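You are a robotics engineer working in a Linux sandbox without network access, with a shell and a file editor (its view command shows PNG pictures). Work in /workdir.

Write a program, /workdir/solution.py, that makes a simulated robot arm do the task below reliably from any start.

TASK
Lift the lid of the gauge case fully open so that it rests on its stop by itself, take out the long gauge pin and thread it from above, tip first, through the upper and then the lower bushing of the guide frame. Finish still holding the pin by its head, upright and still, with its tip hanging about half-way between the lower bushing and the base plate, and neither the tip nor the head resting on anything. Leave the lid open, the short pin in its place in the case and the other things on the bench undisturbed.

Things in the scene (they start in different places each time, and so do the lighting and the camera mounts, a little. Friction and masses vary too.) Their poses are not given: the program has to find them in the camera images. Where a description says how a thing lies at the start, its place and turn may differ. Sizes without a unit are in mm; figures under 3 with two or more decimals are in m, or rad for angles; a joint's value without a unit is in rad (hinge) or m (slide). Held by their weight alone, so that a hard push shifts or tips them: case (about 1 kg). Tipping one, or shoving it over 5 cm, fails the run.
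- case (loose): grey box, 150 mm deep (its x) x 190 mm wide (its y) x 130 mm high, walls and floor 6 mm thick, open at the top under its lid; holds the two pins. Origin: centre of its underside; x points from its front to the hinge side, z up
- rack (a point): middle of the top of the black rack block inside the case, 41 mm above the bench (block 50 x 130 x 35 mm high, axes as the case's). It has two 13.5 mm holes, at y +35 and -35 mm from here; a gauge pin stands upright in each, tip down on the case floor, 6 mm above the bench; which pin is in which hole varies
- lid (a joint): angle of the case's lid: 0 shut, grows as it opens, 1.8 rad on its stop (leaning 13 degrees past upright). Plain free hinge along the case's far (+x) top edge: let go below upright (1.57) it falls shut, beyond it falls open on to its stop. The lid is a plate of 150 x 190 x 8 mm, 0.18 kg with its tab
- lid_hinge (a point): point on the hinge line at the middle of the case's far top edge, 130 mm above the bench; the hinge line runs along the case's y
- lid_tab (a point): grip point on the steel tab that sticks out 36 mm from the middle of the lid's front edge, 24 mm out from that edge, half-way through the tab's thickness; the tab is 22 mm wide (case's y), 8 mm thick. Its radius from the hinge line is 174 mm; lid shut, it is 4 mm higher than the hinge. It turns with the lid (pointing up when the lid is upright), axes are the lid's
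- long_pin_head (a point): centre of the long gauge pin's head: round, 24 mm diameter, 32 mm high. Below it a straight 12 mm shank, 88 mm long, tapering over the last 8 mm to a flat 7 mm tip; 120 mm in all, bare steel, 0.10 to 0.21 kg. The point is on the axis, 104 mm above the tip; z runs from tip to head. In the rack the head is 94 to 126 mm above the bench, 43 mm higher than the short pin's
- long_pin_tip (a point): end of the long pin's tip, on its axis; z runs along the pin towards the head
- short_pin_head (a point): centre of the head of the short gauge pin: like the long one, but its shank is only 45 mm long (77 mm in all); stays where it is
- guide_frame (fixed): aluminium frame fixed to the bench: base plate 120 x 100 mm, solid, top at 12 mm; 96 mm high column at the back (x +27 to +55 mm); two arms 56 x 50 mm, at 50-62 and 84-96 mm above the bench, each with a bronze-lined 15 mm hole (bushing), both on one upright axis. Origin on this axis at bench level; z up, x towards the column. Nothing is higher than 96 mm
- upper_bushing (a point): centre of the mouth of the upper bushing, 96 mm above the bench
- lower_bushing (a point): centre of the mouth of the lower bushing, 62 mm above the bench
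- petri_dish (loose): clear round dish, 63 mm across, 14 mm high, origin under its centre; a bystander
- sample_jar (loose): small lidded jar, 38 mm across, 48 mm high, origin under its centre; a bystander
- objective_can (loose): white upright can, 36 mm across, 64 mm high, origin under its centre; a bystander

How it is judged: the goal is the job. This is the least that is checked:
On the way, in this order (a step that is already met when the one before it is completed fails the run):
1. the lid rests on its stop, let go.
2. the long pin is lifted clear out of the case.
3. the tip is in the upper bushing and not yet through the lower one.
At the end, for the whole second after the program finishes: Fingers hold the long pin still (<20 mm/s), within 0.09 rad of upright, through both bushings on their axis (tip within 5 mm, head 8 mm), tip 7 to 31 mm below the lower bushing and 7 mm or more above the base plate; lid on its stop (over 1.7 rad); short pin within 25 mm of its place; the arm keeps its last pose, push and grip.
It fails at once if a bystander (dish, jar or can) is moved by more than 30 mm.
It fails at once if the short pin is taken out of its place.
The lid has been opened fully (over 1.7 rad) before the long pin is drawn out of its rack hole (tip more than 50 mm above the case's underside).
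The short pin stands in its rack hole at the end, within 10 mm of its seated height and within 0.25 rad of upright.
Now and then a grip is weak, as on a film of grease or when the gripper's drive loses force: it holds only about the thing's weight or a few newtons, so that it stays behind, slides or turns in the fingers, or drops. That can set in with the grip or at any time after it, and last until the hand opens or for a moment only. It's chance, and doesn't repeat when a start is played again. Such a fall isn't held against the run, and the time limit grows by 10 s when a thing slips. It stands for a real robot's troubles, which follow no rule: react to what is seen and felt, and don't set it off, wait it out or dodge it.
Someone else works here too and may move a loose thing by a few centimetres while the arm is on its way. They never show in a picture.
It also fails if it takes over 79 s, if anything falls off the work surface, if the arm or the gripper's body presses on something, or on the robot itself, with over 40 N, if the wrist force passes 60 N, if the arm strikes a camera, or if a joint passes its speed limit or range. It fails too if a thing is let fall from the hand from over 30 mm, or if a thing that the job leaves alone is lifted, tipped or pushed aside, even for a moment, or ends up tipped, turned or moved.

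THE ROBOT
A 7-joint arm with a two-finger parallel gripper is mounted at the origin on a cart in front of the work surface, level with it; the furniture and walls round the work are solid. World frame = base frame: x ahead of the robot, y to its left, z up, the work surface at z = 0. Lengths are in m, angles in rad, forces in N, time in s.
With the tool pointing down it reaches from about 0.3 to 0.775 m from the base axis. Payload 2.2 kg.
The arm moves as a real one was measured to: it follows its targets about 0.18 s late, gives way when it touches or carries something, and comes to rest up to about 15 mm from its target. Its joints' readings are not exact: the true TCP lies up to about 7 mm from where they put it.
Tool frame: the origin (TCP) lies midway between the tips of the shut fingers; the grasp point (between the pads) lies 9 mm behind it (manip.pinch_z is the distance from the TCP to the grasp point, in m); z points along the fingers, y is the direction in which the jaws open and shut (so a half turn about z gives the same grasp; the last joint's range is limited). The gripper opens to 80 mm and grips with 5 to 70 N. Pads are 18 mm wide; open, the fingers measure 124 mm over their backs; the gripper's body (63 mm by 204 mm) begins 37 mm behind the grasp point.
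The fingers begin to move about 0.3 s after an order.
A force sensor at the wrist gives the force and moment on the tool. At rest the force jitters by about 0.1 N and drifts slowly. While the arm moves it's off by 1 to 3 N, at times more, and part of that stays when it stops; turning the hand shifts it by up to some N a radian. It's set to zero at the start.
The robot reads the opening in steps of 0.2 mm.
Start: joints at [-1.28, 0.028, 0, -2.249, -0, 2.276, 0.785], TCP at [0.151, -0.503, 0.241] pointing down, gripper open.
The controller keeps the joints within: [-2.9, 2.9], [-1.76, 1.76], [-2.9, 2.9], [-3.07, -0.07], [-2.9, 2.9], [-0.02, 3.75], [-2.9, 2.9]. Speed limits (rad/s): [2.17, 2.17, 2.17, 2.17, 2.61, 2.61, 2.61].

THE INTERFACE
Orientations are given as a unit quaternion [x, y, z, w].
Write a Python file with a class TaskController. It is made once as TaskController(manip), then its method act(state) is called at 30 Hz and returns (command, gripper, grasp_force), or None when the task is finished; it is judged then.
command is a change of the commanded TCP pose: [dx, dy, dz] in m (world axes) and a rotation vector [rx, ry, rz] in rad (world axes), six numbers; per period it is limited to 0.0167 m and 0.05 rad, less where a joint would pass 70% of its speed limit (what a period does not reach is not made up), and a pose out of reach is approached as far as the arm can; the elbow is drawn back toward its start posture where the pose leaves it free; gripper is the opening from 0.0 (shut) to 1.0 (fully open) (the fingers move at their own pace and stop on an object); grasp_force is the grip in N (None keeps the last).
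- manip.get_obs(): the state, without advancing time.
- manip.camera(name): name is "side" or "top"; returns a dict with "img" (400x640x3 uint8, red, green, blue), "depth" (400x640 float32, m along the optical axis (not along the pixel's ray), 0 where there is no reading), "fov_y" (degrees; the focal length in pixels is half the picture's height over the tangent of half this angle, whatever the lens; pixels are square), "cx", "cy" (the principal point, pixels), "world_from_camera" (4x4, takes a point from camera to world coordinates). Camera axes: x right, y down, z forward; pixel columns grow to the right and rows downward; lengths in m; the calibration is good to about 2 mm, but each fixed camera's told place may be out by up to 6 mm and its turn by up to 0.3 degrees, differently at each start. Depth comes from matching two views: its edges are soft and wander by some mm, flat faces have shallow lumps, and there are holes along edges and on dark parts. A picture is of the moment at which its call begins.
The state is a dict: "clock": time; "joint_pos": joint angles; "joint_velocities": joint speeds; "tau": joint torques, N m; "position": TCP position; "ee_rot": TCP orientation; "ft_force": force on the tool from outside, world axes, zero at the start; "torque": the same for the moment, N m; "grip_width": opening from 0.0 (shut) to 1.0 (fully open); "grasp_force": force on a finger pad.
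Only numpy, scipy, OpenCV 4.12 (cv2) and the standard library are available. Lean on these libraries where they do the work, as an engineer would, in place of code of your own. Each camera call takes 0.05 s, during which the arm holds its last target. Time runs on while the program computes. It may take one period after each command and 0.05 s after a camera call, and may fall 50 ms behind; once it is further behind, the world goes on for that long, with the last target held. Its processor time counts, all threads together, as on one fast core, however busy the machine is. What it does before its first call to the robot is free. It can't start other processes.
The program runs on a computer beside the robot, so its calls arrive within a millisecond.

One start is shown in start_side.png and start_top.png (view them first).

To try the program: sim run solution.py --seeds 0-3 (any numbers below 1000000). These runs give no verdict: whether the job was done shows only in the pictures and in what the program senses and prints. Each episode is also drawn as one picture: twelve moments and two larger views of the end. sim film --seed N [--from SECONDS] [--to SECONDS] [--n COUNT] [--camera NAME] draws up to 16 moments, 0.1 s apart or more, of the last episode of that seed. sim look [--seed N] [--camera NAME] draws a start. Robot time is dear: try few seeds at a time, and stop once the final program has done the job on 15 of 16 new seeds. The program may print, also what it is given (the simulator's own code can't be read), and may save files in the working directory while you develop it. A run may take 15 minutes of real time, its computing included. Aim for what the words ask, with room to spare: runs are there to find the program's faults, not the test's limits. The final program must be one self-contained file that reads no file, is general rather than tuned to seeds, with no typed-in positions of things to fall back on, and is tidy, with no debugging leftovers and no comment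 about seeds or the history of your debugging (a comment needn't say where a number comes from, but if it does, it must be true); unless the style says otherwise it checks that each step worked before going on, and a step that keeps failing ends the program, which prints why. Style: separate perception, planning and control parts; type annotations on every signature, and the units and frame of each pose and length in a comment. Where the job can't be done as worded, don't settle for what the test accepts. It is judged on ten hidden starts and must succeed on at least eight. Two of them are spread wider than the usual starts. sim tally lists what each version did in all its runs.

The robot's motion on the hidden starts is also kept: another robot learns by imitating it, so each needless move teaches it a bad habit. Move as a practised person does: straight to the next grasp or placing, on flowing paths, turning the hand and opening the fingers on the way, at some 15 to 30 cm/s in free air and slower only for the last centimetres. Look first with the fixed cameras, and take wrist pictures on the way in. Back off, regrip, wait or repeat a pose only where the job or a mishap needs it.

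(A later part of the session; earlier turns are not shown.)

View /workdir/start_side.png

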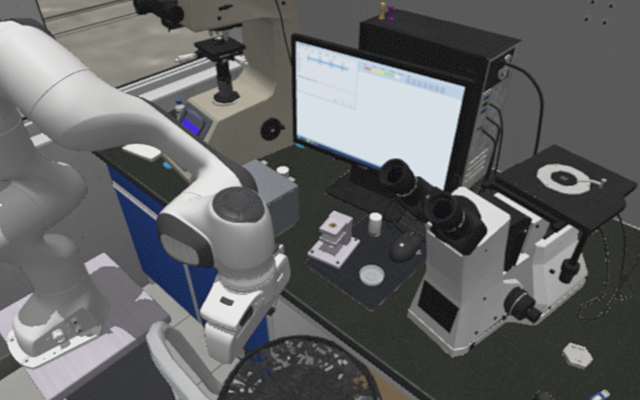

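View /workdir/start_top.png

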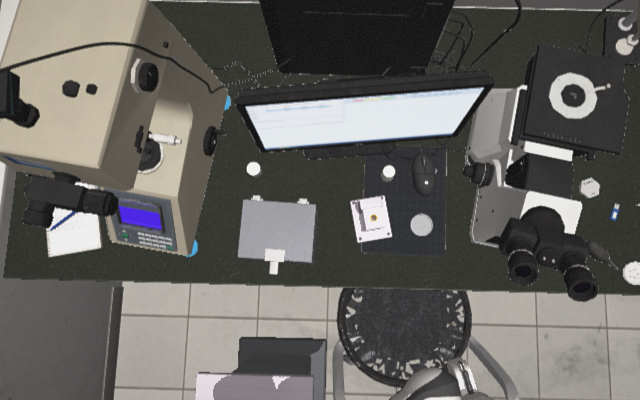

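```bash
cd /workdir; cp solution.py p1.py; cat > p2.py <<'E'

    def survey(self) -> None:
        """First look: the case, the bushing and the tall things that the hand must miss."""
        top = self.look("top")
        self.case = find_shut_case(top, None)
        self.bushing = find_bushing(top, top.at_height(top.centre, BUSHING_Z), 0.45)
        if self.case is None or self.bushing is None:
            return
        points = to_case(self.case, top.cloud(np.r_[self.case[:2], 0.2], 0.35))
        near = (np.hypot(points[:, 0], points[:, 1]) < 0.3) & (points[:, 0] > -CASE_HALF[0] - 0.03)
        self.fixtures = from_case(self.case, points[near & (points[:, 2] > LID_TOP_Z + 0.025)])

    def watch_shut_case(self) -> bool:
        """Top picture: follow the shut case and the hand.  True if the case was seen."""
        top = self.look("top")
        self.sight_hand(top)
        case = find_shut_case(top, self.case)
        if case is not None:
            self.case = case
        return case is not None

    def align_on_case(self) -> None:
        """Side picture: line the camera up on the shut case, then sight the hand."""
        side = self.look("side")
        seen = find_case_walls(side, self.case)
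        if seen is not None and np.linalg.norm(self.case[:2] - seen[:2]) < 0.025:
            self.align_side(side, self.case[:2] - seen[:2])
            self.sight_hand(side)

    def watch_open_case(self) -> View:
        """Side picture: follow the open case, the long pin in it and the hand."""
        side = self.look("side")
        self.sight_hand(side)
        seen = find_case_walls(side, self.case)
        if seen is not None:
            moved = np.abs(seen - self.case) > [0.004, 0.004, 0.05]
            self.case = seen if moved.any() else self.case + (seen - self.case) * [0.5, 0.5, 0.25]
            head = find_long_head(side, self.case)
            if head is not None:
                self.heads.append(head)
        return side

    def long_head(self) -> Optional[Array]:
        """Centre of the long pin's head in the rack, m, world."""
        if not self.heads:
            return None
        heads = np.array(self.heads)
        hole = np.copysign(HOLE_Y, heads[:, 1].sum())
        return from_case(self.case, heads[heads[:, 1] == hole].mean(axis=0))

    def align_on_bushing(self, side: View) -> bool:
        """Line the side camera up on the upper bushing.  True if that was in sight."""
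        seen = find_bushing(side, self.bushing, 0.04)
        if seen is not None:
            self.align_side(side, self.bushing - seen)
        return seen is not None


# --------------------------------------------------------------------------------------
# Planning
# --------------------------------------------------------------------------------------

LID_RELEASE = 1.75  # rad; well past upright, yet short of pushing on the stop
TAB_TILT = (0.3, 0.85)  # hand tilt with the lid shut and at release; the tab pivots in the pads
GRIP_BELOW_CENTRE = 0.003  # m; a low grip on the head leaves room for it to slide
CARRY_TIP_Z = RIM_Z + 0.035
HOVER_TIP_Z = BUSHING_Z + 0.012
FINAL_TIP_Z = (LOWER_ARM_Z + PLATE_Z) / 2 + 0.002


def tab_pose(case: Array, angle: float) -> Array:
    """Hand pose (world) that holds the tab across its width with the lid at this angle."""
    point = from_case(case, on_lid(angle, TAB_RADIUS, 0.0, TAB_RISE))
    return np.r_[point, case[2], np.interp(angle, [0.0, LID_RELEASE], TAB_TILT)]


def backed_off(pose: Array, distance: float) -> Array:
    """The hand pose drawn back along the fingers by `distance` m."""
    return pose - np.r_[hand_rotation(pose).apply([0.0, 0.0, distance]), 0.0, 0.0]


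def at_height(pose: Array, z: float) -> Array:
    """The hand pose with its grasp point at height z."""
    return np.r_[pose[:2], z, pose[3:]]


def roomy_yaw(point: Array, yaw: float, case: Array, fixtures: Array) -> float:
    """The turn nearest `yaw` at which the upright hand's body, at and above `point` (m, world),
    keeps clear of the open lid and the fixtures."""
    radius, y = np.meshgrid(np.linspace(0, LID_LENGTH, 16), np.linspace(-1, 1, 39) * CASE_HALF[1])
    lid = from_case(case, on_lid(LID_STOP, radius, y, 0.0)).reshape(-1, 3)
    things = np.vstack([lid, fixtures]) - point
    things = things[(things[:, 2] > 0.03) & (things[:, 2] < 0.25) & (np.hypot(*things[:, :2].T) < 0.16)]

    def merit(extra: float) -> float:
        gaps = np.linalg.norm((abs(things @ turn(yaw + extra))[:, :2] - BODY_HALF).clip(0), axis=1)
        return np.mean(np.sort(np.r_[gaps.clip(max=0.025), [0.025] * 8])[:8]) - 0.01 * abs(extra)

    return yaw + max(np.linspace(-0.5, 0.5, 11), key=merit)


@dataclass
class Stroke:
    """One smooth displacement of the hand.  Strokes that overlap add up, which rounds corners."""

    start: float
    duration: float
    path: Callable[[float], Array]  # share of the way (0 to 1) to change of hand pose

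    def at(self, time: float) -> Array:
        """Displacement so far; speed rises and falls along half cosines."""
        ramp = min(0.7, self.duration / 2)

        def covered(t: float) -> float:
            rising = min(max(t, 0.0), ramp)
            return (rising - np.sin(np.pi * rising / ramp) * ramp / np.pi) / 2 + max(t - ramp, 0.0)

        cruise = self.duration - ramp
        elapsed = min(time - self.start, self.duration)
        return self.path((covered(elapsed) - covered(elapsed - cruise)) / cruise)


def stroke_time(change: Array, speed: float) -> float:
    """Duration of a stroke over this change of hand pose at a top speed in m/s."""
    cruise = max(np.linalg.norm(change[:3]) / speed, np.abs(change[3:]).max() / 1.0)
    return cruise + min(0.7, max(cruise, 0.35))


# --------------------------------------------------------------------------------------
# Control
# --------------------------------------------------------------------------------------

class Arm:
    """Plays strokes and trims away the arm's standing error, allowing for its lag."""

    DELAY = 0.09  # s, followed by two first-order lags
    LAG = 0.06  # s
    TRIM_TIME = 0.25  # s

    def __init__(self, state: State, pinch: float) -> None:
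        self.pinch = pinch
        self.state = state
        self.hand = Hand.read(state, pinch)
        self.time = state["clock"]
        self.strokes: list[Stroke] = []
        self.base = np.r_[self.hand.point, np.arctan2(self.hand.axes[1, 0], self.hand.axes[0, 0]), 0.0]
        self.goal = self.base.copy()  # hand pose (world) at the end of all strokes
        self.offset = np.zeros(3)  # m, world minus robot frame
        self.trim = np.zeros(6)  # m and rad, world axes, added to the reference
        self.trimmed = np.ones(6)  # which axes of the trim adapt
        self.sent_tcp = np.array(state["position"])  # m, robot frame
        self.sent_rotation = Rotation.from_quat(state["ee_rot"])
        self.history: deque[tuple[float, Array]] = deque([(self.time, self.base)], maxlen=12)
        self.lagged = np.tile(np.r_[self.base, self.trim], (2, 1))  # robot-frame pose, then trim
        self.history[0] = (self.time, self.lagged[0].copy())
        self.opening = JAW_SPAN  # m
        self.grip = 20.0  # N

    @property
    def point(self) -> Array:
        """Grasp point, m, world."""
        return self.hand.point + self.offset

    @property
    def width(self) -> float:
        """Gap between the pads, m."""
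        return self.state["grip_width"] * JAW_SPAN

    @property
    def force(self) -> Array:
        """Force on the tool, N, world axes."""
        return np.asarray(self.state["ft_force"])

    @property
    def time_left(self) -> float:
        """Time until the last stroke ends; negative after it."""
        return max((s.start + s.duration for s in self.strokes), default=self.time) - self.time

    def reference(self) -> Array:
        """Hand pose (world) that the strokes ask for now."""
        return self.base + sum(stroke.at(self.time) for stroke in self.strokes)

    def follow(self, path: Callable[[float], Array], duration: float) -> None:
        """Start a stroke along a path of hand poses."""
        origin = path(0.0)
        for stroke in [s for s in self.strokes if s.start + s.duration < self.time]:
            self.base = self.base + stroke.path(1.0)
            self.strokes.remove(stroke)
        self.strokes.append(Stroke(self.time, duration, lambda share: path(share) - origin))
        self.goal = self.goal + path(1.0) - origin

    def move(self, pose: Array, speed: float = 0.28, at_least: float = 0.0) -> None:
        """Start a straight stroke from the present goal to a hand pose (world)."""
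        change = pose - self.goal
        self.follow(lambda share: share * change, max(stroke_time(change, speed), at_least))

    def amend(self, pose: Array) -> None:
        """Blend a corrected goal (hand pose, world) into the motion under way."""
        change = pose - self.goal
        duration = 0.3 if np.linalg.norm(change[:3]) < 0.005 else stroke_time(change, 0.15)
        self.follow(lambda share: share * change, duration)

    def stop(self, pose: Optional[Array] = None) -> None:
        """Drop all strokes and hold the present reference, or the given hand pose."""
        self.base = self.reference() if pose is None else pose
        self.goal = self.base.copy()
        self.strokes = []

    def sense(self, state: State) -> None:
        """Take in a new state, and adapt the trim by how far the hand is from where it is due."""
        dt, self.time, self.state = state["clock"] - self.time, state["clock"], state
        self.hand = Hand.read(state, self.pinch)
        if dt <= 0:
            return
        before = self.lagged[1].copy()
        ticks = int(np.ceil(dt / 0.01))
        for time in self.time - self.DELAY - dt * np.arange(ticks)[::-1] / ticks:
            sent = next((pose for t, pose in reversed(self.history) if t <= time), self.history[0][1])
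            share = 1 - np.exp(-dt / ticks / self.LAG)
            self.lagged[0] += share * (sent - self.lagged[0])
            self.lagged[1] += share * (self.lagged[0] - self.lagged[1])
        due, due_trim = self.lagged[1][:5], self.lagged[1][5:]
        twist = (hand_rotation(due) * Rotation.from_matrix(self.hand.axes).inv()).as_rotvec()
        shortfall = np.r_[due[:3] - self.hand.point, twist] + due_trim
        speed = np.linalg.norm(due[:3] - before[:3]) / dt
        rate = min(dt / self.TRIM_TIME, 0.5) / (1 + (speed / 0.2) ** 2)
        limit = np.repeat([0.025, 0.06], 3)
        self.trim = np.clip(self.trim + self.trimmed * rate * (shortfall - self.trim), -limit, limit)

    def command(self, offset: Array) -> tuple[Array, float, float]:
        """This period's order to the robot; `offset` is world minus robot frame, m."""
        self.offset = self.offset + 0.25 * (offset - self.offset)
        pose = self.reference() - np.r_[self.offset, 0.0, 0.0]
        self.history.append((self.time, np.r_[pose, self.trim]))
        rotation = Rotation.from_rotvec(self.trim[3:]) * hand_rotation(pose)
        shift = pose[:3] + self.trim[:3] + rotation.apply([0.0, 0.0, self.pinch]) - self.sent_tcp
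        twist = (rotation * self.sent_rotation.inv()).as_rotvec()
        share = 1 / max(1.0, np.linalg.norm(shift) / 0.015, np.linalg.norm(twist) / 0.045)
        self.sent_tcp = self.sent_tcp + share * shift
        self.sent_rotation = Rotation.from_rotvec(share * twist) * self.sent_rotation
        return share * np.r_[shift, twist], self.opening / JAW_SPAN, self.grip
E
cat > p3.py <<'E'


class TaskController:
    """Runs the job step by step, and checks each step before it goes on."""

    TRIES = 4
    OPENING = 0.048  # m; passes the tab and the head, and fits between pin and case wall

    def __init__(self, manip: Any) -> None:
        self.pinch = manip.pinch_z
        self.scene = Scene(manip)
        self.arm: Optional[Arm] = None
        self.steps = self.job()

    def act(self, state: State) -> Optional[tuple[Array, float, float]]:
        """One control period."""
        if self.arm is None:
            self.arm = Arm(state, self.pinch)
        self.arm.sense(state)
        try:
            next(self.steps)
        except StopIteration:
            return None
        except Failure as failure:
            print(f"Stopped: {failure}")
            return None
        return self.arm.command(self.scene.offset)

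    def job(self) -> Steps:
        yield from self.retry(self.survey, "the case or the guide frame was not found")
        yield from self.retry(self.open_lid, "the lid would not open")
        yield from self.retry(self.take_pin, "no pin")
        yield from self.thread_pin()

    def retry(self, step: Callable[[], Steps], reason: str) -> Steps:
        """Repeat a step until it reports success."""
        for _ in range(self.TRIES):
            if (yield from step()):
                return
        raise Failure(reason)

    def pause(self, duration: float) -> Steps:
        """Let `duration` s pass."""
        end = self.arm.time + duration
        while self.arm.time < end:
            yield

    def until(self, time_left: float) -> Steps:
        """Wait until the strokes have only `time_left` s to run."""
        while self.arm.time_left > time_left:
            yield

    def settle(self, tolerance: float, patience: float = 1.0) -> Steps:
        """Wait until the hand is within `tolerance` m of its goal; False if it does not get there."""
        while self.arm.time_left > 0 or np.linalg.norm(self.arm.point - self.arm.goal[:3]) > tolerance:
            if self.arm.time_left < -patience:
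                return False
            yield
        return True

    def close_on(self, size: float, grip: float) -> Steps:
        """Shut the fingers with `grip` N; True if they then hold something `size` m wide."""
        arm = self.arm
        arm.opening, arm.grip = 0.0, grip
        end, widths = arm.time + 1.5, deque([np.inf] * 3, maxlen=3)
        while arm.time < end and not (arm.width < size + 0.004 and np.ptp(widths) < 0.0005):
            if arm.width < size + 0.012:
                arm.trimmed[:] = 0
            yield
            widths.append(arm.width)
        return abs(arm.width - size) < 0.004

    def let_go(self) -> Steps:
        """Open the fingers and wait until they are clear."""
        self.arm.opening = self.OPENING
        end = self.arm.time + 1.2
        while self.arm.width < 0.034 and self.arm.time < end:
            yield
        self.arm.trimmed[:] = 1

    def survey(self) -> Steps:
        self.scene.survey()
        yield
        return self.scene.case is not None and self.scene.bushing is not None

    def open_lid(self) -> Steps:
        arm, scene = self.arm, self.scene
        arm.opening = self.OPENING
        arm.move(backed_off(tab_pose(scene.case, 0.0), 0.05))
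        yield from self.until(0.9)
        while arm.time_left > 0.4:
            scene.watch_shut_case()
            if np.linalg.norm(backed_off(tab_pose(scene.case, 0.0), 0.05)[:3] - arm.goal[:3]) > 0.004:
                arm.amend(backed_off(tab_pose(scene.case, 0.0), 0.05))
            yield from self.pause(0.15)
            scene.align_on_case()
            yield from self.pause(0.15)
        arm.move(tab_pose(scene.case, 0.0), 0.1)
        for _ in range(2):
            yield from self.pause(0.12)
            scene.watch_shut_case()
            arm.amend(tab_pose(scene.case, 0.0))
            yield from self.pause(0.12)
            scene.align_on_case()
        yield from self.settle(0.004)
        ok = yield from self.close_on(TAB_WIDTH, 12.0)
        print('tab',ok,arm.time,arm.point-arm.goal[:3],scene.offset,scene.side_shift,scene.case)
        case = scene.case
        arm.trimmed[:] = 1
        arm.follow(lambda share: tab_pose(case, share * LID_RELEASE), 2.4)
        for left in (1.1, 0.8, 0.5, 0.2):
            yield from self.until(left)
            scene.watch_open_case()
        yield from self.until(0.1)
        arm.trimmed[:] = 0
        yield from self.let_go()
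        return True

    def take_pin(self) -> Steps:
        arm, scene = self.arm, self.scene
        def grasp(yaw):
            return np.r_[scene.long_head() - GRIP_BELOW_CENTRE * UP, yaw, 0.0]
        yaw = roomy_yaw(scene.long_head(), scene.case[2], scene.case, scene.fixtures)
        print('yaw',yaw-scene.case[2])
        arm.move(at_height(grasp(yaw), arm.goal[2]))
        yield from self.pause(0.3)
        arm.move(at_height(grasp(yaw), RIM_Z + 0.035))
        print('lid',lid_is_at(scene.watch_open_case(),scene.case,LID_STOP))
        for left in (0.9, 0.7, 0.5):
            yield from self.until(left)
            scene.watch_open_case()
            yield
            scene.sight_hand(scene.look("top"))
        yield from self.until(0.35)
        arm.amend(at_height(grasp(yaw), RIM_Z + 0.035))
        arm.move(grasp(yaw), 0.1)
        yield from self.pause(0.3)
        scene.watch_open_case()
        yield
        scene.sight_hand(scene.look("top"))
        arm.amend(grasp(yaw))
        yield from self.settle(0.003)
        ok = yield from self.close_on(2 * HEAD_RADIUS, 50.0)
        print('pin',ok,arm.time,arm.point-arm.goal[:3],scene.offset,scene.case,np.array(scene.heads)[:,:2].T)
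        self.pin = arm.hand.axes.T @ (scene.long_head() - HEAD_TO_TIP * UP - arm.point)
        self.pin[1]=0
        self.pin[0]=(arm.hand.axes.T @ (scene.long_head() - arm.point))[0]
        return ok

    def thread_pin(self) -> Steps:
        arm, scene = self.arm, self.scene
        arm.trimmed[:] = 1
        arm.move(at_height(arm.goal, CARRY_TIP_Z + HEAD_TO_TIP),0.22)
        yield from self.until(0.5)
        yaw = roomy_yaw(scene.bushing + 0.04 * UP, arm.goal[3], scene.case, scene.fixtures)
        def pose(z):
            p=np.r_[scene.bushing[:2],z,yaw,0.0]
            p[:3]-=hand_rotation(p).apply(self.pin)
            return p
        arm.move(at_height(pose(0),arm.goal[2]))
        scene.align_on_bushing(scene.look("side"))
        while arm.time_left>0.4:
            yield from self.pause(.15)
            a=scene.sight_hand(scene.look("top"))
            yield from self.pause(.15)
            print(a,scene.sight_hand(scene.look("side")),scene.offset)
        arm.move(pose(HOVER_TIP_Z),0.1)
        while arm.time_left>0:
            yield from self.pause(.15)
            print(scene.sight_hand(scene.look("side")),scene.offset)
        yield from self.settle(0.001)
        scene.look("side")
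        print('hover',arm.time,arm.point-arm.goal[:3],yaw,scene.side_shift,scene.bushing)
        f0=arm.force
        arm.move(pose(FINAL_TIP_Z),0.06)
        while arm.time_left>-.5:
            if (arm.force-f0)[2]>4:
                print('blocked',arm.point);arm.stop();break
            yield
        scene.look("side")
        print('end',arm.time,arm.point-arm.goal[:3],arm.force-f0)
E
cat > dbg.py <<'E'


import pickle, os, time as _t
np.set_printoptions(precision=4,suppress=True,linewidth=200)
class _M:
    def __init__(s,m): s.m=m; s.pinch_z=m.pinch_z; s.pics=[]
    def get_obs(s): s.o=s.m.get_obs(); return s.o
    def camera(s,n):
        c=s.m.camera(n); sc=s.c.scene
        s.pics.append((n,s.o,c,dict(case=sc.case,bushing=sc.bushing,offset=sc.offset,shift=sc.side_shift,pin=getattr(sc,'pin',None))));return c
_T=TaskController
class TaskController(_T):
    def __init__(s,m):
        s._m=_M(m);s._m.c=s;super().__init__(s._m);s._log=[]
    def act(s,st):
        r=super().act(st);a=s.arm
        s._log.append(dict(st,ref=a.reference(),trim=a.trim,point=a.point,due=a.lagged[1][:3]+a.offset))
        if r is None:
            b=s.scene.bushing
            name='/workdir/data/r_%04d_%04d.pkl'%(round(s._m.pics[0][2]['world_from_camera'][0,3]*1e4),round(-s._m.pics[0][2]['world_from_camera'][1,3]*1e4))
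            print(name,'t=%.1f'%st['clock'])
            s._m.pics.append(('side',st,s._m.m.camera('side'),dict(case=s.scene.case,bushing=b,offset=s.scene.offset,shift=s.scene.side_shift,pin=getattr(s.scene,'pin',None))))
            pickle.dump((s._log,s._m.pics),open(name,'wb'))
        return r
E
sed -i 's/^BODY_CENTRE.*\n//; /^BODY_CENTRE/d; s/^BODY_HALF.*/BODY_HALF = np.array([0.032, 0.102])/' p1.py
cat p1.py p2.py p3.py > solution.py; cat solution.py dbg.py > d.py; sim run d.py --seeds 0-3 --film
```

```text
seed 0: stopped at 16.87 s: the program stopped with an error, or used up its computing time (16.87 s)
  peaks (forces smoothed over 0.04 s; joint_speed as a share of its limit): {'wrist_N': 7.18, 'joint_speed': 0.68}
  printed:
    Traceback (most recent call last):
      File "/workdir/d.py", line 836, in act
        pickle.dump((s._log,s._m.pics),open(name,'wb'))
        ~~~~~~~~~~~^^^^^^^^^^^^^^^^^^^^^^^^^^^^^^^^^^^^
    OSError: [Errno 27] File too large
    tab True 4.3833 [ 0.0023  0.0002 -0.0022] [0. 0. 0.] [0.0108 0.0025 0.    ] [ 0.5755 -0.0356 -0.1951]
    yaw 0.0
    lid True
    pin True 11.2333 [ 0.0037 -0.001  -0.0001] [ 0.0041 -0.0005 -0.0025] [ 0.5769 -0.032  -0.191 ] [[-0.0241 -0.0237 -0.0262 -0.0235 -0.0227 -0.0272 -0.0277 -0.0281 -0.0263]
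     [ 0.035   0.035   0.035   0.035   0.035   0.035   0.035   0.035   0.035 ]]
    True True [ 0.0054 -0.0012 -0.0039]
    True True [ 0.0057 -0.0007 -0.0044]
    True True [ 0.006  -0.0009 -0.0047]
    True True [ 0.006  -0.0007 -0.0051]
    True True [ 0.0058 -0.0008 -0.0053]
    True [ 0.0059 -0.0009 -0.0053]
    True [ 0.006  -0.0011 -0.0054]
    True [ 0.0059 -0.001  -0.0054]
    True [ 0.0059 -0.001  -0.0054]
    True [ 0.0058 -0.0009 -0.0054]
    True [ 0.0058 -0.0008 -0.0054]
    True [ 0.0057 -0.0007 -0.0054]
    True [ 0.0057 -0.0006 -0.0054]
    hover 15.8833 [ 0.001   0.0002 -0.0001] -0.2027184476342465 [0.0111 0.0005 0.    ] [ 0.5953 -0.292   0.096 ]
    blocked [ 0.5959 -0.2902  0.1945]
    end 16.7667 [-0.0032  0.0026  0.0176] [-5.4029  2.143  21.9203]
    /workdir/data/r_4029_2055.pkl t=16.8
seed 1: stopped at 20.47 s: the program stopped with an error, or used up its computing time (20.47 s)
  peaks (forces smoothed over 0.04 s; joint_speed as a share of its limit): {'wrist_N': 6.16, 'joint_speed': 0.68}
  printed:
    numpy/_core/_methods.py:235: RuntimeWarning: invalid value encountered in subtract
      return um.subtract(
    Traceback (most recent call last):
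      File "/workdir/d.py", line 836, in act
        pickle.dump((s._log,s._m.pics),open(name,'wb'))
        ~~~~~~~~~~~^^^^^^^^^^^^^^^^^^^^^^^^^^^^^^^^^^^^
    OSError: [Errno 27] File too large
    tab True 4.3167 [ 0.0032 -0.0002 -0.0038] [-0.0038  0.0042 -0.0025] [-0.0043  0.0124  0.    ] [0.5165 0.0348 0.0777]
    yaw 0.0
    lid True
    pin False 11.4 [ 0.0004 -0.0008  0.0299] [-0.0035  0.0047 -0.0033] [0.5034 0.0376 0.0909] [[-0.0217 -0.0237 -0.0226 -0.0193 -0.018  -0.018  -0.0192 -0.0234 -0.0228]
     [ 0.035   0.035   0.035   0.035   0.035   0.035   0.035   0.035   0.035 ]]
    yaw 0.0
    lid True
    pin False 14.4167 [ 0.0068 -0.0012  0.0302] [-0.0036  0.0046 -0.0029] [0.5032 0.0375 0.0943] [[-0.0217 -0.0237 -0.0226 -0.0193 -0.018  -0.018  -0.0192 -0.0234 -0.0228 -0.02   -0.0166 -0.0235 -0.0203 -0.017 ]
     [ 0.035   0.035   0.035   0.035   0.035   0.035   0.035   0.035   0.035   0.035   0.035   0.035   0.035   0.035 ]]
    yaw 0.0
    lid True
    pin False 17.4333 [ 0.0068 -0.0006  0.0304] [-0.0036  0.0046 -0.0031] [0.5034 0.0374 0.0977] [[-0.0217 -0.0237 -0.0226 -0.0193 -0.018  -0.018  -0.0192 -0.0234 -0.0228 -0.02   -0.0166 -0.0235 -0.0203 -0.017  -0.0198 -0.0178 -0.0198 -0.0168 -0.0154]
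     [ 0.035   0.035   0.035   0.035   0.035   0.035   0.035   0.035   0.035   0.035   0.035   0.035   0.035   0.035   0.035   0.035   0.035   0.035   0.035 ]]
    yaw 0.0
    lid True
    pin False 20.4167 [ 0.0068 -0.0006  0.0305] [-0.0035  0.0047 -0.0031] [0.5033 0.0375 0.095 ] [[-0.0217 -0.0237 -0.0226 -0.0193 -0.018  -0.018  -0.0192 -0.0234 -0.0228 -0.02   -0.0166 -0.0235 -0.0203 -0.017  -0.0198 -0.0178 -0.0198 -0.0168 -0.0154 -0.0195 -0.019  -0.0208 -0.0206 -0.0187]
     [ 0.035   0.035   0.035   0.035   0.035   0.035   0.035   0.035   0.035   0.035   0.035   0.035   0.035   0.035   0.035   0.035   0.035   0.035   0.035   0.035   0.035   0.035   0.035   0.035 ]]
    Stopped: no pin
    /workdir/data/r_4027_2162.pkl t=20.4
seed 2: stopped at 20.90 s: the program stopped with an error, or used up its computing time (20.9 s)
  peaks (forces smoothed over 0.04 s; joint_speed as a share of its limit): {'wrist_N': 57.79, 'joint_speed': 0.69}
  printed:
    numpy/_core/_methods.py:235: RuntimeWarning: invalid value encountered in subtract
      return um.subtract(
    Traceback (most recent call last):
      File "/workdir/d.py", line 836, in act
        pickle.dump((s._log,s._m.pics),open(name,'wb'))
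        ~~~~~~~~~~~^^^^^^^^^^^^^^^^^^^^^^^^^^^^^^^^^^^^
    OSError: [Errno 27] File too large
    tab True 4.7167 [ 0.0011  0.0004 -0.0013] [ 0.0031 -0.0006 -0.0006] [-0.0004 -0.0076  0.    ] [ 0.5534  0.0353 -0.1642]
    yaw 0.0
    lid True
    pin False 11.8 [0.0062 0.0099 0.0438] [0.0048 0.0006 0.0015] [ 0.5537  0.041  -0.1765] [[-0.0269 -0.0191 -0.0217 -0.0191 -0.0263 -0.0244 -0.0259 -0.0259 -0.0204]
     [-0.035  -0.035  -0.035  -0.035  -0.035  -0.035  -0.035  -0.035  -0.035 ]]
    yaw 0.0
    lid False
    pin False 14.8167 [-0.0113  0.0144  0.0423] [ 0.0038  0.0002 -0.0007] [ 0.6085  0.0106 -0.2464] [[-0.0269 -0.0191 -0.0217 -0.0191 -0.0263 -0.0244 -0.0259 -0.0259 -0.0204]
     [-0.035  -0.035  -0.035  -0.035  -0.035  -0.035  -0.035  -0.035  -0.035 ]]
    yaw 0.0
    lid False
    pin False 17.8333 [-0.0098  0.0123  0.0418] [ 0.0038  0.0005 -0.0013] [ 0.6201  0.0098 -0.2085] [[-0.0269 -0.0191 -0.0217 -0.0191 -0.0263 -0.0244 -0.0259 -0.0259 -0.0204]
     [-0.035  -0.035  -0.035  -0.035  -0.035  -0.035  -0.035  -0.035  -0.035 ]]
    yaw 0.0
    lid False
    pin False 20.85 [-0.0046  0.0131  0.042 ] [ 0.0039  0.0005 -0.0011] [ 0.6201  0.0098 -0.2085] [[-0.0269 -0.0191 -0.0217 -0.0191 -0.0263 -0.0244 -0.0259 -0.0259 -0.0204]
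     [-0.035  -0.035  -0.035  -0.035  -0.035  -0.035  -0.035  -0.035  -0.035 ]]
    Stopped: no pin
    /workdir/data/r_3890_2237.pkl t=20.9
seed 3: stopped at 20.40 s: the program stopped with an error, or used up its computing time (20.4 s)
  peaks (forces smoothed over 0.04 s; joint_speed as a share of its limit): {'wrist_N': 49.3, 'joint_speed': 0.62}
  printed:
    numpy/_core/_methods.py:235: RuntimeWarning: invalid value encountered in subtract
      return um.subtract(
    Traceback (most recent call last):
      File "/workdir/d.py", line 836, in act
        pickle.dump((s._log,s._m.pics),open(name,'wb'))
        ~~~~~~~~~~~^^^^^^^^^^^^^^^^^^^^^^^^^^^^^^^^^^^^
    OSError: [Errno 27] File too large
    tab True 4.25 [ 0.0029 -0.0011 -0.0032] [-0.0005 -0.005  -0.0041] [-0.0017 -0.0012  0.    ] [ 0.5726 -0.0262  0.1097]
    yaw 0.0
    lid True
    pin False 11.3667 [ 0.0068 -0.0056  0.0367] [ 0.0004 -0.0039 -0.0055] [ 0.6032 -0.0201  0.1194] [[-0.0186 -0.0192 -0.0165 -0.0116 -0.0208 -0.0194 -0.0172 -0.0213 -0.0092]
     [-0.035  -0.035  -0.035  -0.035  -0.035  -0.035  -0.035  -0.035  -0.035 ]]
    yaw 0.0
    lid False
    pin False 14.35 [-0.0247 -0.0038  0.0377] [ 0.0005 -0.0039 -0.0049] [0.6566 0.0031 0.128 ] [[-0.0186 -0.0192 -0.0165 -0.0116 -0.0208 -0.0194 -0.0172 -0.0213 -0.0092 -0.0508 -0.0516 -0.0522 -0.0533 -0.0558]
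     [-0.035  -0.035  -0.035  -0.035  -0.035  -0.035  -0.035  -0.035  -0.035   0.035   0.035   0.035   0.035   0.035 ]]
    yaw 0.0
    lid False
    pin False 17.3333 [-0.0243  0.0089  0.0375] [ 0.0006 -0.0037 -0.0053] [0.6826 0.0125 0.1241] [[-0.0186 -0.0192 -0.0165 -0.0116 -0.0208 -0.0194 -0.0172 -0.0213 -0.0092 -0.0508 -0.0516 -0.0522 -0.0533 -0.0558]
     [-0.035  -0.035  -0.035  -0.035  -0.035  -0.035  -0.035  -0.035  -0.035   0.035   0.035   0.035   0.035   0.035 ]]
    yaw 0.0
    lid False
    pin False 20.35 [-0.0163  0.0168  0.0373] [ 0.0006 -0.0035 -0.0056] [0.6847 0.0106 0.1467] [[-0.0186 -0.0192 -0.0165 -0.0116 -0.0208 -0.0194 -0.0172 -0.0213 -0.0092 -0.0508 -0.0516 -0.0522 -0.0533 -0.0558]
     [-0.035  -0.035  -0.035  -0.035  -0.035  -0.035  -0.035  -0.035  -0.035   0.035   0.035   0.035   0.035   0.035 ]]
    Stopped: no pin
    /workdir/data/r_4042_2242.pkl t=20.4
seed 0 drawn, picture: /workdir/pics/film_13_0.png
seed 1 drawn, picture: /workdir/pics/film_13_1.png
seed 2 drawn, picture: /workdir/pics/film_13_2.png
seed 3 drawn, picture: /workdir/pics/film_13_3.png
4 run
```

View /workdir/pics/film_13_3.png

```bash
cd /workdir; ls -la data; cat > t2.py <<'E'
import pickle,sys,numpy as np
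np.set_printoptions(linewidth=250,precision=1,suppress=True)
class U(pickle._Unpickler):pass
u=U(open(sys.argv[1],'rb'))
try:u.load()
except Exception as e:print(e)
log=[s for st in u.metastack+[u.stack] for s in st if isinstance(s,list) and s and isinstance(s[0],dict)][0]
for l in log[:330:4]: print('%.2f'%l['clock'],l['ref']*1e3,(l['point']-l['due'])*1e3,l['trim']*1e3,l['ft_force'],l['joint_velocities'],'%.1f'%(l['grip_width']*80))
E
python3 t2.py data/r_4042_2242.pkl
```

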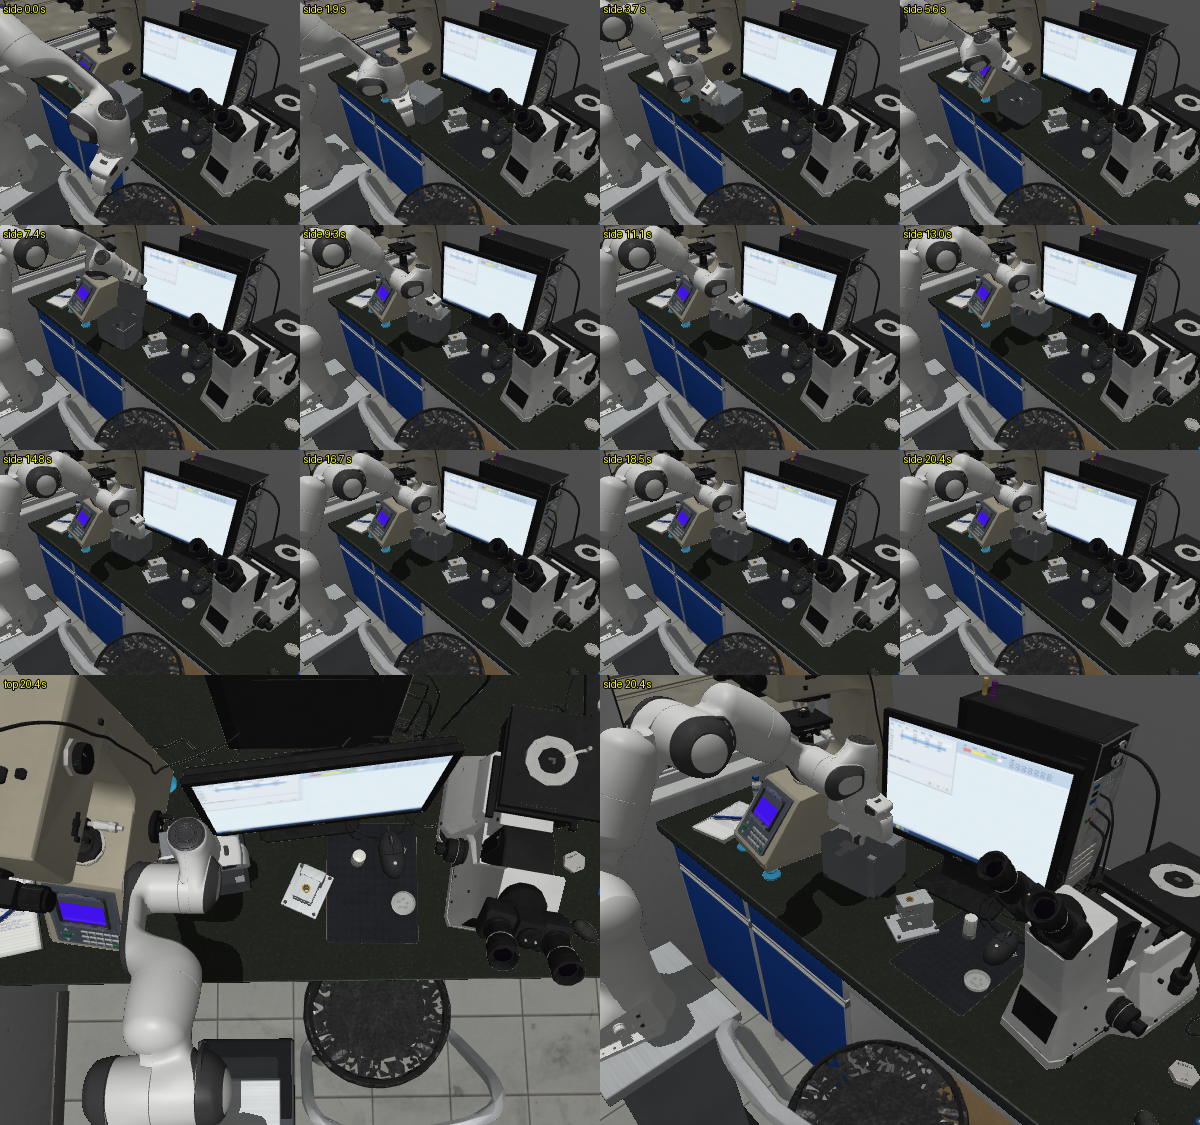

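```text
total 367512
drwxr-xr-x 2 agent agent     4096 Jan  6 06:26 .
drwxr-xr-x 4 agent agent     4096 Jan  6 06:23 ..
-rw-r--r-- 1 agent agent  5377773 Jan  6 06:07 c0_882.pkl
-rw-r--r-- 1 agent agent  5377773 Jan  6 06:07 c1_879.pkl
-rw-r--r-- 1 agent agent  5377773 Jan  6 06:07 c2_880.pkl
-rw-r--r-- 1 agent agent  5377773 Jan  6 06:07 c3_885.pkl
-rw-r--r-- 1 agent agent  5377773 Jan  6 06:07 c4_918.pkl
-rw-r--r-- 1 agent agent  5377773 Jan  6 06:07 c5_921.pkl
-rw-r--r-- 1 agent agent  5377773 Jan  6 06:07 c6_924.pkl
-rw-r--r-- 1 agent agent  5377773 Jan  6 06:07 c7_927.pkl
-rw-r--r-- 1 agent agent 64864168 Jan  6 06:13 e1_1065.pkl
-rw-r--r-- 1 agent agent 67108864 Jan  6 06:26 r_3890_2237.pkl
-rw-r--r-- 1 agent agent 67108864 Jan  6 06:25 r_4027_2162.pkl
-rw-r--r-- 1 agent agent 67108864 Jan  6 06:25 r_4029_2055.pkl
-rw-r--r-- 1 agent agent 67108864 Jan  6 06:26 r_4042_2242.pkl

0.00 [  150.6  -503.3   250.9 -1280.      0. ] [0. 0. 0.] [0. 0. 0. 0. 0. 0.] [0. 0. 0.] [ 0.  0. -0. -0. -0. -0. -0.] 80.0
0.18 [  150.9  -502.9   250.8 -1278.9     0.2] [-0. -0.  0.] [ 0.   0.  -0.   0.9  0.3 -0. ] [-0.  -0.2  0.1] [-0. -0. -0. -0.  0. -0. -0.] 80.0
0.32 [  153.7  -498.6   250.2 -1266.      3. ] [-0.1 -0.1  0. ] [ 0.   0.  -0.   1.4  0.4  0.1] [-0.2  0.1  0.1] [ 0. -0. -0.  0.  0. -0.  0.] 80.0
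0.45 [  161.7  -486.6   248.4 -1230.     10.8] [-0.4 -1.9  0.3] [ 0.2  0.5 -0.1  1.5  0.5  1.2] [-0.8 -0.4 -0.2] [ 0. -0.  0. -0.  0.  0.  0.] 76.6
0.58 [  175.7  -465.6   245.3 -1167.2    24.3] [ 0.6 -5.3 -0.4] [ 0.1  2.  -0.1 -0.4 -0.1  4.9] [-1.3 -0.4  0.3] [ 0.1 -0.   0.1 -0.1  0.   0.  -0. ] 64.5
0.72 [  194.3  -437.6   241.1 -1083.4    42.4] [ 3.5 -7.8 -2.4] [-0.6  3.8  0.4 -4.5 -1.5  9.4] [-1.  -0.5 -0.6] [ 0.2 -0.2  0.2 -0.4  0.   0.2 -0.1] 51.4
0.85 [ 214.7 -406.9  236.5 -991.5   62.3] [ 7.  -8.6 -3.4] [-1.8  5.3  1.  -7.8 -3.1 12.3] [-0.5  1.  -1.2] [ 0.3 -0.4  0.2 -0.6 -0.   0.3 -0.2] 48.3
0.98 [ 235.3 -376.   232.  -899.2   82.2] [ 9.3 -6.9 -2.8] [ -3.2   6.4   1.5 -10.1  -5.5  13.7] [ 0.1 -0.  -0.6] [ 0.3 -0.4  0.2 -0.6  0.   0.4 -0.2] 48.0
1.12 [ 255.8 -345.2  227.4 -806.8  102.1] [10.  -3.5 -1.6] [ -4.6   7.1   1.8 -11.5  -8.4  14.2] [ 0.9  0.4 -1.4] [ 0.4 -0.4  0.2 -0.6  0.1  0.3 -0.3] 48.0
1.25 [ 276.3 -314.3  222.8 -714.5  122. ] [ 9.1 -0.3 -0.7] [ -6.    7.2   1.9 -12.4 -11.1  14.5] [-1.  -0.3  0.1] [ 0.4 -0.4  0.2 -0.5  0.2  0.3 -0.3] 48.0
1.38 [ 296.8 -283.5  218.2 -622.2  142. ] [ 7.2  2.  -0.5] [ -7.1   6.9   2.  -12.9 -13.3  14.7] [-1.2 -0.3  0.5] [ 0.5 -0.3  0.1 -0.5  0.2  0.3 -0.3] 48.0
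1.52 [ 317.3 -252.6  213.6 -529.8  161.9] [ 5.2  3.4 -0.5] [ -7.9   6.5   2.  -13.2 -15.2  14.9] [-1.4 -0.8 -1.2] [ 0.5 -0.2  0.1 -0.4  0.2  0.3 -0.2] 48.0
1.65 [ 337.8 -221.8  209.  -437.5  181.8] [ 3.6  4.3 -0.5] [ -8.5   5.8   2.1 -13.2 -16.6  15. ] [-1.9  0.1 -0. ] [ 0.6 -0.1  0.1 -0.3  0.2  0.3 -0.2] 48.0
1.78 [ 358.3 -190.9  204.4 -345.2  201.7] [ 2.3  5.1 -0.3] [ -8.8   5.1   2.2 -13.  -17.7  15.1] [-0.9  0.1 -0.8] [ 0.6 -0.   0.2 -0.2  0.2  0.3 -0.2] 48.0
1.92 [ 378.9 -160.   199.8 -252.8  221.7] [0.8 5.6 0.5] [ -9.    4.3   2.1 -12.4 -18.4  15.1] [-0.5 -1.  -1.7] [ 0.6  0.   0.2 -0.1  0.2  0.3 -0.2] 48.0
2.15 [ 414.7 -106.1  191.8  -91.5  256.5] [-5.5  2.9  6. ] [ -8.    3.1   0.9  -9.6 -18.   16.6] [-1.8  0.2  0.4] [ 0.5  0.1  0.1 -0.   0.2  0.3 -0.2] 48.0
2.33 [439.5 -68.9 186.2  20.  280.6] [-12.5  -0.1   6.7] [ -6.    3.1  -0.5  -6.6 -17.   19.4] [-0.5  1.4 -0.5] [ 0.5  0.2  0.2  0.   0.2  0.4 -0.1] 48.0
2.52 [454.6 -46.2 182.9  87.9 295.2] [-15.8   3.    4.5] [ -2.4   2.6  -1.6  -2.2 -15.4  21.4] [-2.3  0.3 -0.3] [ 0.4  0.4  0.1  0.2  0.1  0.2 -0.1] 48.0
2.65 [459.  -39.8 181.2 106.9 299.3] [-13.3   5.3   3.4] [  0.5   1.5  -2.3   1.3 -13.7  21.4] [-0.6  1.  -1.7] [ 0.3  0.4  0.   0.3  0.   0.2 -0.1] 48.0
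2.88 [463.2 -38.3 169.9 109.3 300. ] [-7.   4.9  0.2] [  4.8  -1.5  -2.7   5.5 -11.7  19.2] [-1.5 -0.2 -0.4] [ 0.1  0.2 -0.1  0.1  0.   0.1 -0.1] 48.0
3.07 [468.3 -37.7 153.2 109.4 300. ] [-3.9  1.2  1.3] [  6.4  -2.   -3.    6.2 -11.   17.9] [-1.9 -0.4 -0.1] [ 0.   0.2 -0.1  0.1  0.   0.1 -0. ] 48.0
3.25 [472.6 -37.2 139.2 109.7 300. ] [-2.9 -0.4  2.8] [  7.4  -1.8  -4.1   5.1 -10.   17.8] [-1.5 -0.7 -0.8] [ 0.1  0.3 -0.1  0.1  0.   0.2 -0. ] 48.0
3.38 [474.  -37.  134.7 109.7 300. ] [-2.1  0.   1.5] [ 8.  -1.7 -4.6  3.1 -9.6 18.5] [-2.1 -0.5 -0.8] [ 0.1  0.4 -0.1  0.1 -0.   0.3  0. ] 48.0
3.52 [474.2 -37.  134.  109.7 300. ] [-1.   0.6 -1.8] [ 8.3 -2.  -4.1 -0.4 -9.8 19.9] [-1.7  0.1 -0.8] [ 0.1  0.3 -0.1  0.1 -0.   0.1 -0. ] 48.0
3.65 [474.2 -37.  134.  109.7 300. ] [ 0.6  0.5 -4.3] [  8.2  -2.2  -2.6  -4.2 -10.8  21.2] [-1.6 -0.5 -0.8] [ 0.1  0.1 -0.1  0.1 -0.1  0.  -0. ] 48.0
3.78 [474.2 -37.  134.  109.7 300. ] [ 2.  -0.2 -3.9] [  7.5  -2.1  -1.3  -6.6 -11.5  20.3] [-1.6 -0.2 -0.1] [ 0.1  0.  -0.1  0.  -0.1 -0.  -0. ] 48.0
3.92 [474.2 -37.  134.  109.7 300. ] [ 2.8 -0.7 -3.2] [  6.6  -1.9  -0.4  -7.7 -11.4  17.7] [-1.6  0.3 -0.4] [ 0.1  0.  -0.1  0.  -0.   0.   0. ] 44.6
4.05 [474.2 -37.  134.  109.7 300. ] [ 2.9 -0.8 -3.2] [  5.7  -1.6   0.6  -8.  -11.5  14. ] [-1.8  0.1 -0.5] [ 0.1 -0.  -0.1  0.  -0.  -0.  -0. ] 32.5
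4.18 [474.2 -37.  134.  109.7 300. ] [ 2.9 -1.1 -3.2] [  5.7  -1.6   0.6  -8.  -11.5  14. ] [-1.4  0.9 -0.9] [ 0. -0. -0.  0.  0. -0.  0.] 21.8
4.32 [474.2 -37.  134.1 109.7 300.2] [ 2.9 -1.  -3.2] [  5.   -1.4   1.3  -7.8 -11.6  10.9] [-2.   0.2  0.6] [ 0.  0. -0.  0.  0.  0.  0.] 21.8
4.45 [474.3 -37.  136.3 109.7 304.2] [ 2.9 -1.1 -3.3] [  4.1  -1.    2.5  -7.4 -11.8   6.2] [-2.4  0.2  0.7] [ 0. -0. -0. -0. -0.  0.  0.] 21.8
4.58 [474.7 -37.  143.9 109.7 318. ] [ 2.9 -1.1 -4.1] [  3.2  -0.7   3.6  -7.  -12.3   2.3] [-2.7 -0.  -1.2] [ 0. -0. -0.  0. -0. -0.  0.] 21.8
4.72 [476.5 -36.8 158.4 109.7 344.3] [ 3.5 -1.3 -6.6] [  2.2  -0.3   5.6  -6.  -14.2  -1.5] [-4.7  0.3 -2.7] [ 0.  -0.1 -0.  -0.   0.  -0.  -0. ] 21.8
4.85 [481.  -36.3 178.4 109.7 381.4] [ 5.5 -2.1 -8.5] [  0.7   0.3   8.   -4.7 -16.4  -2.5] [-4.8  0.9 -3.9] [ 0.1 -0.2 -0.  -0.   0.3 -0.  -0. ] 21.8
4.98 [489.1 -35.4 200.6 109.7 424. ] [ 7.6 -1.6 -7.2] [ -1.1   0.7   9.9  -4.1 -17.4   0.7] [-4.2 -0.2 -3.3] [ 0.1 -0.4  0.   0.   0.4 -0.1 -0.2] 21.8
5.12 [500.1 -34.2 221.7 109.7 467.2] [ 8.  -0.8 -2.6] [ -2.9   0.9  10.6  -3.5 -16.6   4.2] [ 2.  -1.  -3.6] [ 0.1 -0.4 -0.1 -0.   0.3 -0.  -0.2] 21.8
5.25 [514.  -32.6 241.1 109.7 510.3] [4.7 0.1 1. ] [ -4.1   0.9  10.4  -2.1 -14.1   7.6] [ 0.9 -1.7 -3.4] [ 0.2 -0.3 -0.1  0.   0.2 -0.1 -0.1] 21.8
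5.38 [530.3 -30.8 258.4 109.7 553.4] [-0.2  0.6  1.7] [ -4.2   0.7  10.   -0.4 -12.2  10.5] [ 1.  -0.6 -3.7] [ 0.2 -0.2 -0.2  0.1  0.2 -0.  -0.1] 21.8
5.52 [548.9 -28.8 273.2 109.7 596.6] [-3.9  0.6  0.9] [ -3.4   0.6   9.7   1.2 -11.5  12.7] [-0.1 -0.4 -5. ] [ 0.2 -0.  -0.2  0.2  0.2 -0.  -0.2] 21.8
5.70 [577.4 -25.6 289.2 109.7 655.9] [-9.3  0.9  1.2] [ -0.9   0.4   9.4   2.2 -12.9  14.4] [ 0.3  0.8 -4.4] [ 0.2  0.  -0.1  0.2  0.2 -0.  -0.2] 21.8
5.83 [599.7 -23.2 297.4 109.7 699. ] [-13.2   1.9   1.8] [  1.9  -0.    9.1   1.7 -15.6  14.3] [-0.9 -0.2 -6.5] [ 0.2  0.2 -0.1  0.4  0.5  0.1 -0.4] 21.8
6.02 [631.6 -19.7 303.3 109.7 758.2] [-14.3   3.3   2.2] [  6.1  -1.    8.3  -2.  -20.9  12. ] [-2.3  0.6 -4.8] [ 0.1  0.3 -0.   0.5  0.5  0.1 -0.4] 21.8
6.15 [653.2 -17.3 303.9 109.7 797.3] [-13.6   3.4   2.5] [  8.9  -1.7   7.8  -5.  -24.4   9.9] [-3.   0.9 -4.8] [-0.   0.5  0.2  0.7  0.9  0.3 -0.9] 21.8
6.33 [673.5 -15.1 302.  109.7 834.4] [-10.    4.9   1.6] [ 12.4  -3.2   7.2  -8.3 -28.4   6. ] [-3.7  1.  -5.1] [-0.2  0.5  0.4  0.6  0.8  0.3 -0.8] 21.8
6.47 [680.2 -14.3 300.9 109.7 846.8] [-7.3  5.5  0.5] [ 14.2  -4.5   7.1  -8.7 -30.5   2.8] [-2.5  1.  -3.4] [-0.3  0.5  0.5  0.5  0.6  0.2 -0.6] 21.8
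6.65 [681.9 -14.1 300.5 109.7 850. ] [-0.9  3.6 -1.3] [ 15.   -5.9   7.3  -7.7 -32.4  -0.6] [-4.5  1.9 -2. ] [-0.3  0.2  0.3  0.3  0.1  0.1 -0.2] 21.8
6.78 [681.9 -14.1 300.5 109.7 850. ] [ 2.4  0.2 -0.5] [ 15.   -5.9   7.3  -7.7 -32.4  -0.6] [-2.4  1.1 -2.8] [-0.2  0.1  0.2  0.1  0.   0.  -0. ] 21.8
6.92 [681.9 -14.1 300.5 109.7 850. ] [ 4.1 -1.5 -0.3] [ 15.   -5.9   7.3  -7.7 -32.4  -0.6] [-1.4  0.1 -1.6] [-0.1  0.   0.1  0.1  0.   0.  -0. ] 23.0
7.05 [681.9 -14.1 300.5 109.7 850. ] [ 6.3 -2.6  3.5] [ 15.   -5.9   7.3  -7.7 -32.4  -0.6] [-1.  -0.2 -0.6] [-0.1  0.   0.1  0.   0.   0.   0. ] 34.2
7.18 [681.3 -14.3 300.5 109.8 846.1] [ 7.1 -3.   5.7] [ 11.9  -4.6   5.1 -10.3 -26.6   0.2] [-1.5 -0.1 -1. ] [-0.1  0.   0.1 -0.  -0.   0.  -0. ] 46.1
7.32 [677.  -15.7 300.5 110.6 820.4] [ 8.  -2.8  6.2] [  9.6  -3.7   3.1 -11.1 -21.4  -0.5] [-1.9 -0.2 -1.2] [ 0.   0.  -0.  -0.  -0.2  0.   0. ] 47.8
7.50 [661.2 -20.8 297.3 113.5 725.4] [13.9 -4.2  5.1] [ 3.8 -1.9  0.5 -5.  -8.6 -5. ] [-1.  -0.1 -0.4] [ 0.4 -0.  -0.5 -0.1 -0.6 -0.1  0.6] 48.0
7.63 [642.7 -26.7 281.6 116.8 614.1] [21.  -3.2 -0.8] [-1.7 -0.9  0.7 -0.2  2.1 -9.1] [-0.6  0.2 -0.9] [ 0.9 -0.1 -1.2 -0.2 -1.4 -0.5  1.3] 48.0
7.87 [604.3 -39.  223.6 123.8 383.3] [28.2  3.7 10.8] [-12.6  -1.8  -0.5   5.5  25.2 -19.5] [0.4 1.2 8.5] [ 0.4 -0.3 -0.6 -0.2 -0.9 -0.6  0.9] 48.0
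8.10 [567.6 -50.8 174.2 130.4 162.9] [40.3 12.6 64. ] [-21.3  -4.3 -12.2   2.7  60.  -22.3] [-1.3  4.5 23.1] [ 0.1 -0.2 -0.2 -0.2 -0.4 -0.4  0.4] 48.0
8.33 [545.6 -58.  164.9 134.5  29.6] [ 54.4  21.3 107.6] [-25.   -9.9 -25.   -7.8  60.  -25.4] [-7.9  7.2 45.9] [ 0.  -0.2 -0.1 -0.1 -0.4 -0.5  0.2] 48.0
8.47 [545.6 -60.7 163.2 135.2   3.9] [44.4 21.3 98.1] [-25.  -15.4 -25.  -19.7  60.  -28.8] [-3.2  5.1 19.4] [-0.   0.1 -0.2 -0.3 -0.6 -1.3  0.3] 48.0
8.65 [550.4 -62.6 153.9 135.3   0. ] [-8.9 -2.4  5.6] [-22.1 -16.2 -25.  -29.1  60.  -26.8] [-2.9  0.  -2.5] [-0.1  0.8 -0.1 -0.  -0.3 -0.   0.1] 48.0
8.83 [556.2 -61.8 137.3 135.3   0. ] [-16.2 -10.7  -9.7] [-13.7 -10.4 -17.  -24.4  56.6 -20.6] [-1.9 -0.2  1.3] [-0.   0.1  0.   0.1  0.   0.   0. ] 48.0
8.97 [571.3 -59.6 124.4 135.3   0. ] [-15.6 -10.8  -0.7] [ -9.8  -7.8 -16.8 -22.1  55.6 -17. ] [-6.3 -2.5  7.7] [-0.   0.1  0.1  0.2 -0.  -0.   0. ] 48.0
9.10 [585.8 -57.5 114.3 135.3   0. ] [-14.9 -12.1  11.8] [ -6.1  -4.9 -19.5 -19.1  56.2 -13.2] [-10.4  -2.7  19.8] [-0.1  0.2  0.1  0.4  0.  -0.1  0. ] 48.0
9.23 [590.4 -56.8 108.7 135.3   0. ] [-12.4 -10.5  23.4] [ -3.   -2.2 -25.  -15.7  58.4 -12.1] [-10.9  -2.7  25.9] [-0.1  0.3  0.1  0.5 -0.  -0.1 -0. ] 48.0
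9.37 [590.4 -56.8 107.1 135.3   0. ] [-6.3 -8.  31.5] [ -1.1   0.1 -25.  -11.5  60.  -14.1] [-11.9  -3.2  31.6] [-0.1  0.2  0.1  0.3  0.  -0.1  0. ] 48.0
9.50 [590.4 -56.8 107.  135.3   0. ] [-0.6 -6.1 35.5] [ -1.    1.9 -25.   -7.6  60.  -17.2] [-11.6  -3.8  33.5] [-0.1  0.1  0.1  0.1 -0.  -0.1  0. ] 48.0
9.63 [590.4 -56.8 107.  135.3   0. ] [ 2.1 -5.2 36.6] [ -1.8   3.5 -25.   -4.6  60.  -19.9] [-12.1  -3.3  32.7] [-0.1  0.   0.1  0.  -0.   0.   0. ] 48.0
9.77 [590.4 -56.8 107.  135.3   0. ] [ 3.1 -4.7 36.8] [ -2.8   4.9 -25.   -2.2  60.  -21.7] [-11.   -4.   32.4] [-0.  0.  0.  0. -0.  0.  0.] 48.0
9.90 [590.4 -56.8 107.  135.3   0. ] [ 3.3 -4.5 36.8] [ -3.9   6.3 -25.   -0.6  60.  -21.2] [-10.3  -4.4  31.8] [-0.   0.   0.   0.  -0.   0.   0.1] 48.0
10.03 [590.4 -56.8 107.  135.3   0. ] [ 3.6 -4.4 36.8] [ -5.    7.6 -25.    0.5  60.  -17.3] [-9.5 -4.5 31.3] [-0. -0.  0.  0. -0.  0.  0.] 48.0
10.17 [590.4 -56.8 107.  135.3   0. ] [ 3.7 -4.4 36.8] [ -6.1   9.  -25.    1.2  60.  -12.3] [-9.9 -5.  32.8] [-0. -0.  0.  0. -0.  0.  0.] 48.0
10.30 [590.4 -56.8 107.  135.3   0. ] [ 3.7 -4.3 36.7] [ -7.3  10.3 -25.    2.2  60.   -8.1] [-11.3  -5.6  34.9] [-0. -0.  0. -0. -0. -0.  0.] 48.0
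10.43 [590.4 -56.8 107.  135.3   0. ] [ 3.7 -4.3 36.6] [ -8.4  11.6 -25.    3.5  60.   -4.2] [-11.9  -5.8  35.6] [-0. -0.  0.  0. -0.  0.  0.] 48.0
10.57 [590.4 -56.8 107.  135.3   0. ] [ 3.7 -4.3 36.6] [ -9.5  12.9 -25.    4.8  60.   -0.5] [-12.3  -6.2  35.8] [-0. -0.  0. -0. -0. -0.  0.] 48.0
10.70 [590.4 -56.8 107.  135.3   0. ] [ 3.7 -4.2 36.6] [-10.7  14.3 -25.    6.   60.    2.6] [-12.9  -6.8  36. ] [-0. -0.  0. -0. -0. -0.  0.] 48.0
10.83 [590.4 -56.8 107.  135.3   0. ] [ 4.2 -5.8 36.8] [-11.9  15.9 -25.    7.8  60.    5.2] [-6.4 -9.8 30.2] [-0.1  0.   0.  -0.  -0.   0.1 -0. ] 42.2
10.97 [590.4 -56.8 107.  135.3   0. ] [ 5.2 -7.8 36.8] [-12.7  17.1 -25.    8.8  60.    7. ] [ -4.8 -10.6  30. ] [-0.1  0.   0.   0.  -0.   0.   0. ] 29.3
11.10 [590.4 -56.8 107.  135.3   0. ] [ 6.  -8.  36.8] [-12.7  17.1 -25.    8.8  60.    7. ] [ -4.1 -10.9  29.8] [-0.  0.  0.  0. -0.  0. -0.] 16.2
11.23 [590.4 -56.8 107.  135.3   0. ] [ 6.6 -6.9 36.7] [-12.7  17.1 -25.    8.8  60.    7. ] [ -4.3 -10.7  30. ] [-0.  0.  0.  0.  0.  0.  0.] 3.4
11.37 [590.4 -56.8 107.  135.3   0. ] [ 6.8 -5.6 36.7] [-12.7  17.1 -25.    8.8  60.    7. ] [ -4.8 -10.4  30.9] [-0. -0.  0. -0. -0.  0. -0.] 0.5
11.50 [590.4 -56.8 107.  131.5   0. ] [ 6.7 -5.6 36.6] [-12.7  17.1 -25.    8.8  60.    7. ] [ -5.4 -10.2  31.7] [-0.  0.  0.  0. -0.  0.  0.] 0.5
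11.63 [590.4 -56.8 107.  121.2   0. ] [ 6.7 -5.6 36.6] [-12.7  17.1 -25.    8.8  60.    7. ] [ -5.9 -10.1  32.8] [-0. -0.  0. -0. -0. -0. -0.] 0.5
12.07 [590.4 -56.8 157.7 119.4   0. ] [ 6.8 -5.6 28.5] [-12.7  17.1 -25.    8.8  60.    7. ] [ -5.6 -10.1  31.1] [-0.  0.  0. -0. -0.  0.  0.] 0.5
12.25 [594.7 -55.8 163.6 119.4   0. ] [ 6.4 -3.8  1.1] [-12.7  17.1 -25.    8.8  60.    7. ] [-0.3 -6.4  8.9] [ 0.  -0.   0.1  0.   0.  -0.2  0. ] 0.5
12.38 [608.1 -52.3 158.3 119.4   0. ] [  0.2   5.  -13.9] [-12.7  17.1 -25.    8.8  60.    7. ] [-2.8 -3.3  5.2] [-0.  -0.   0.1  0.  -0.  -0.2  0.1] 0.5
```

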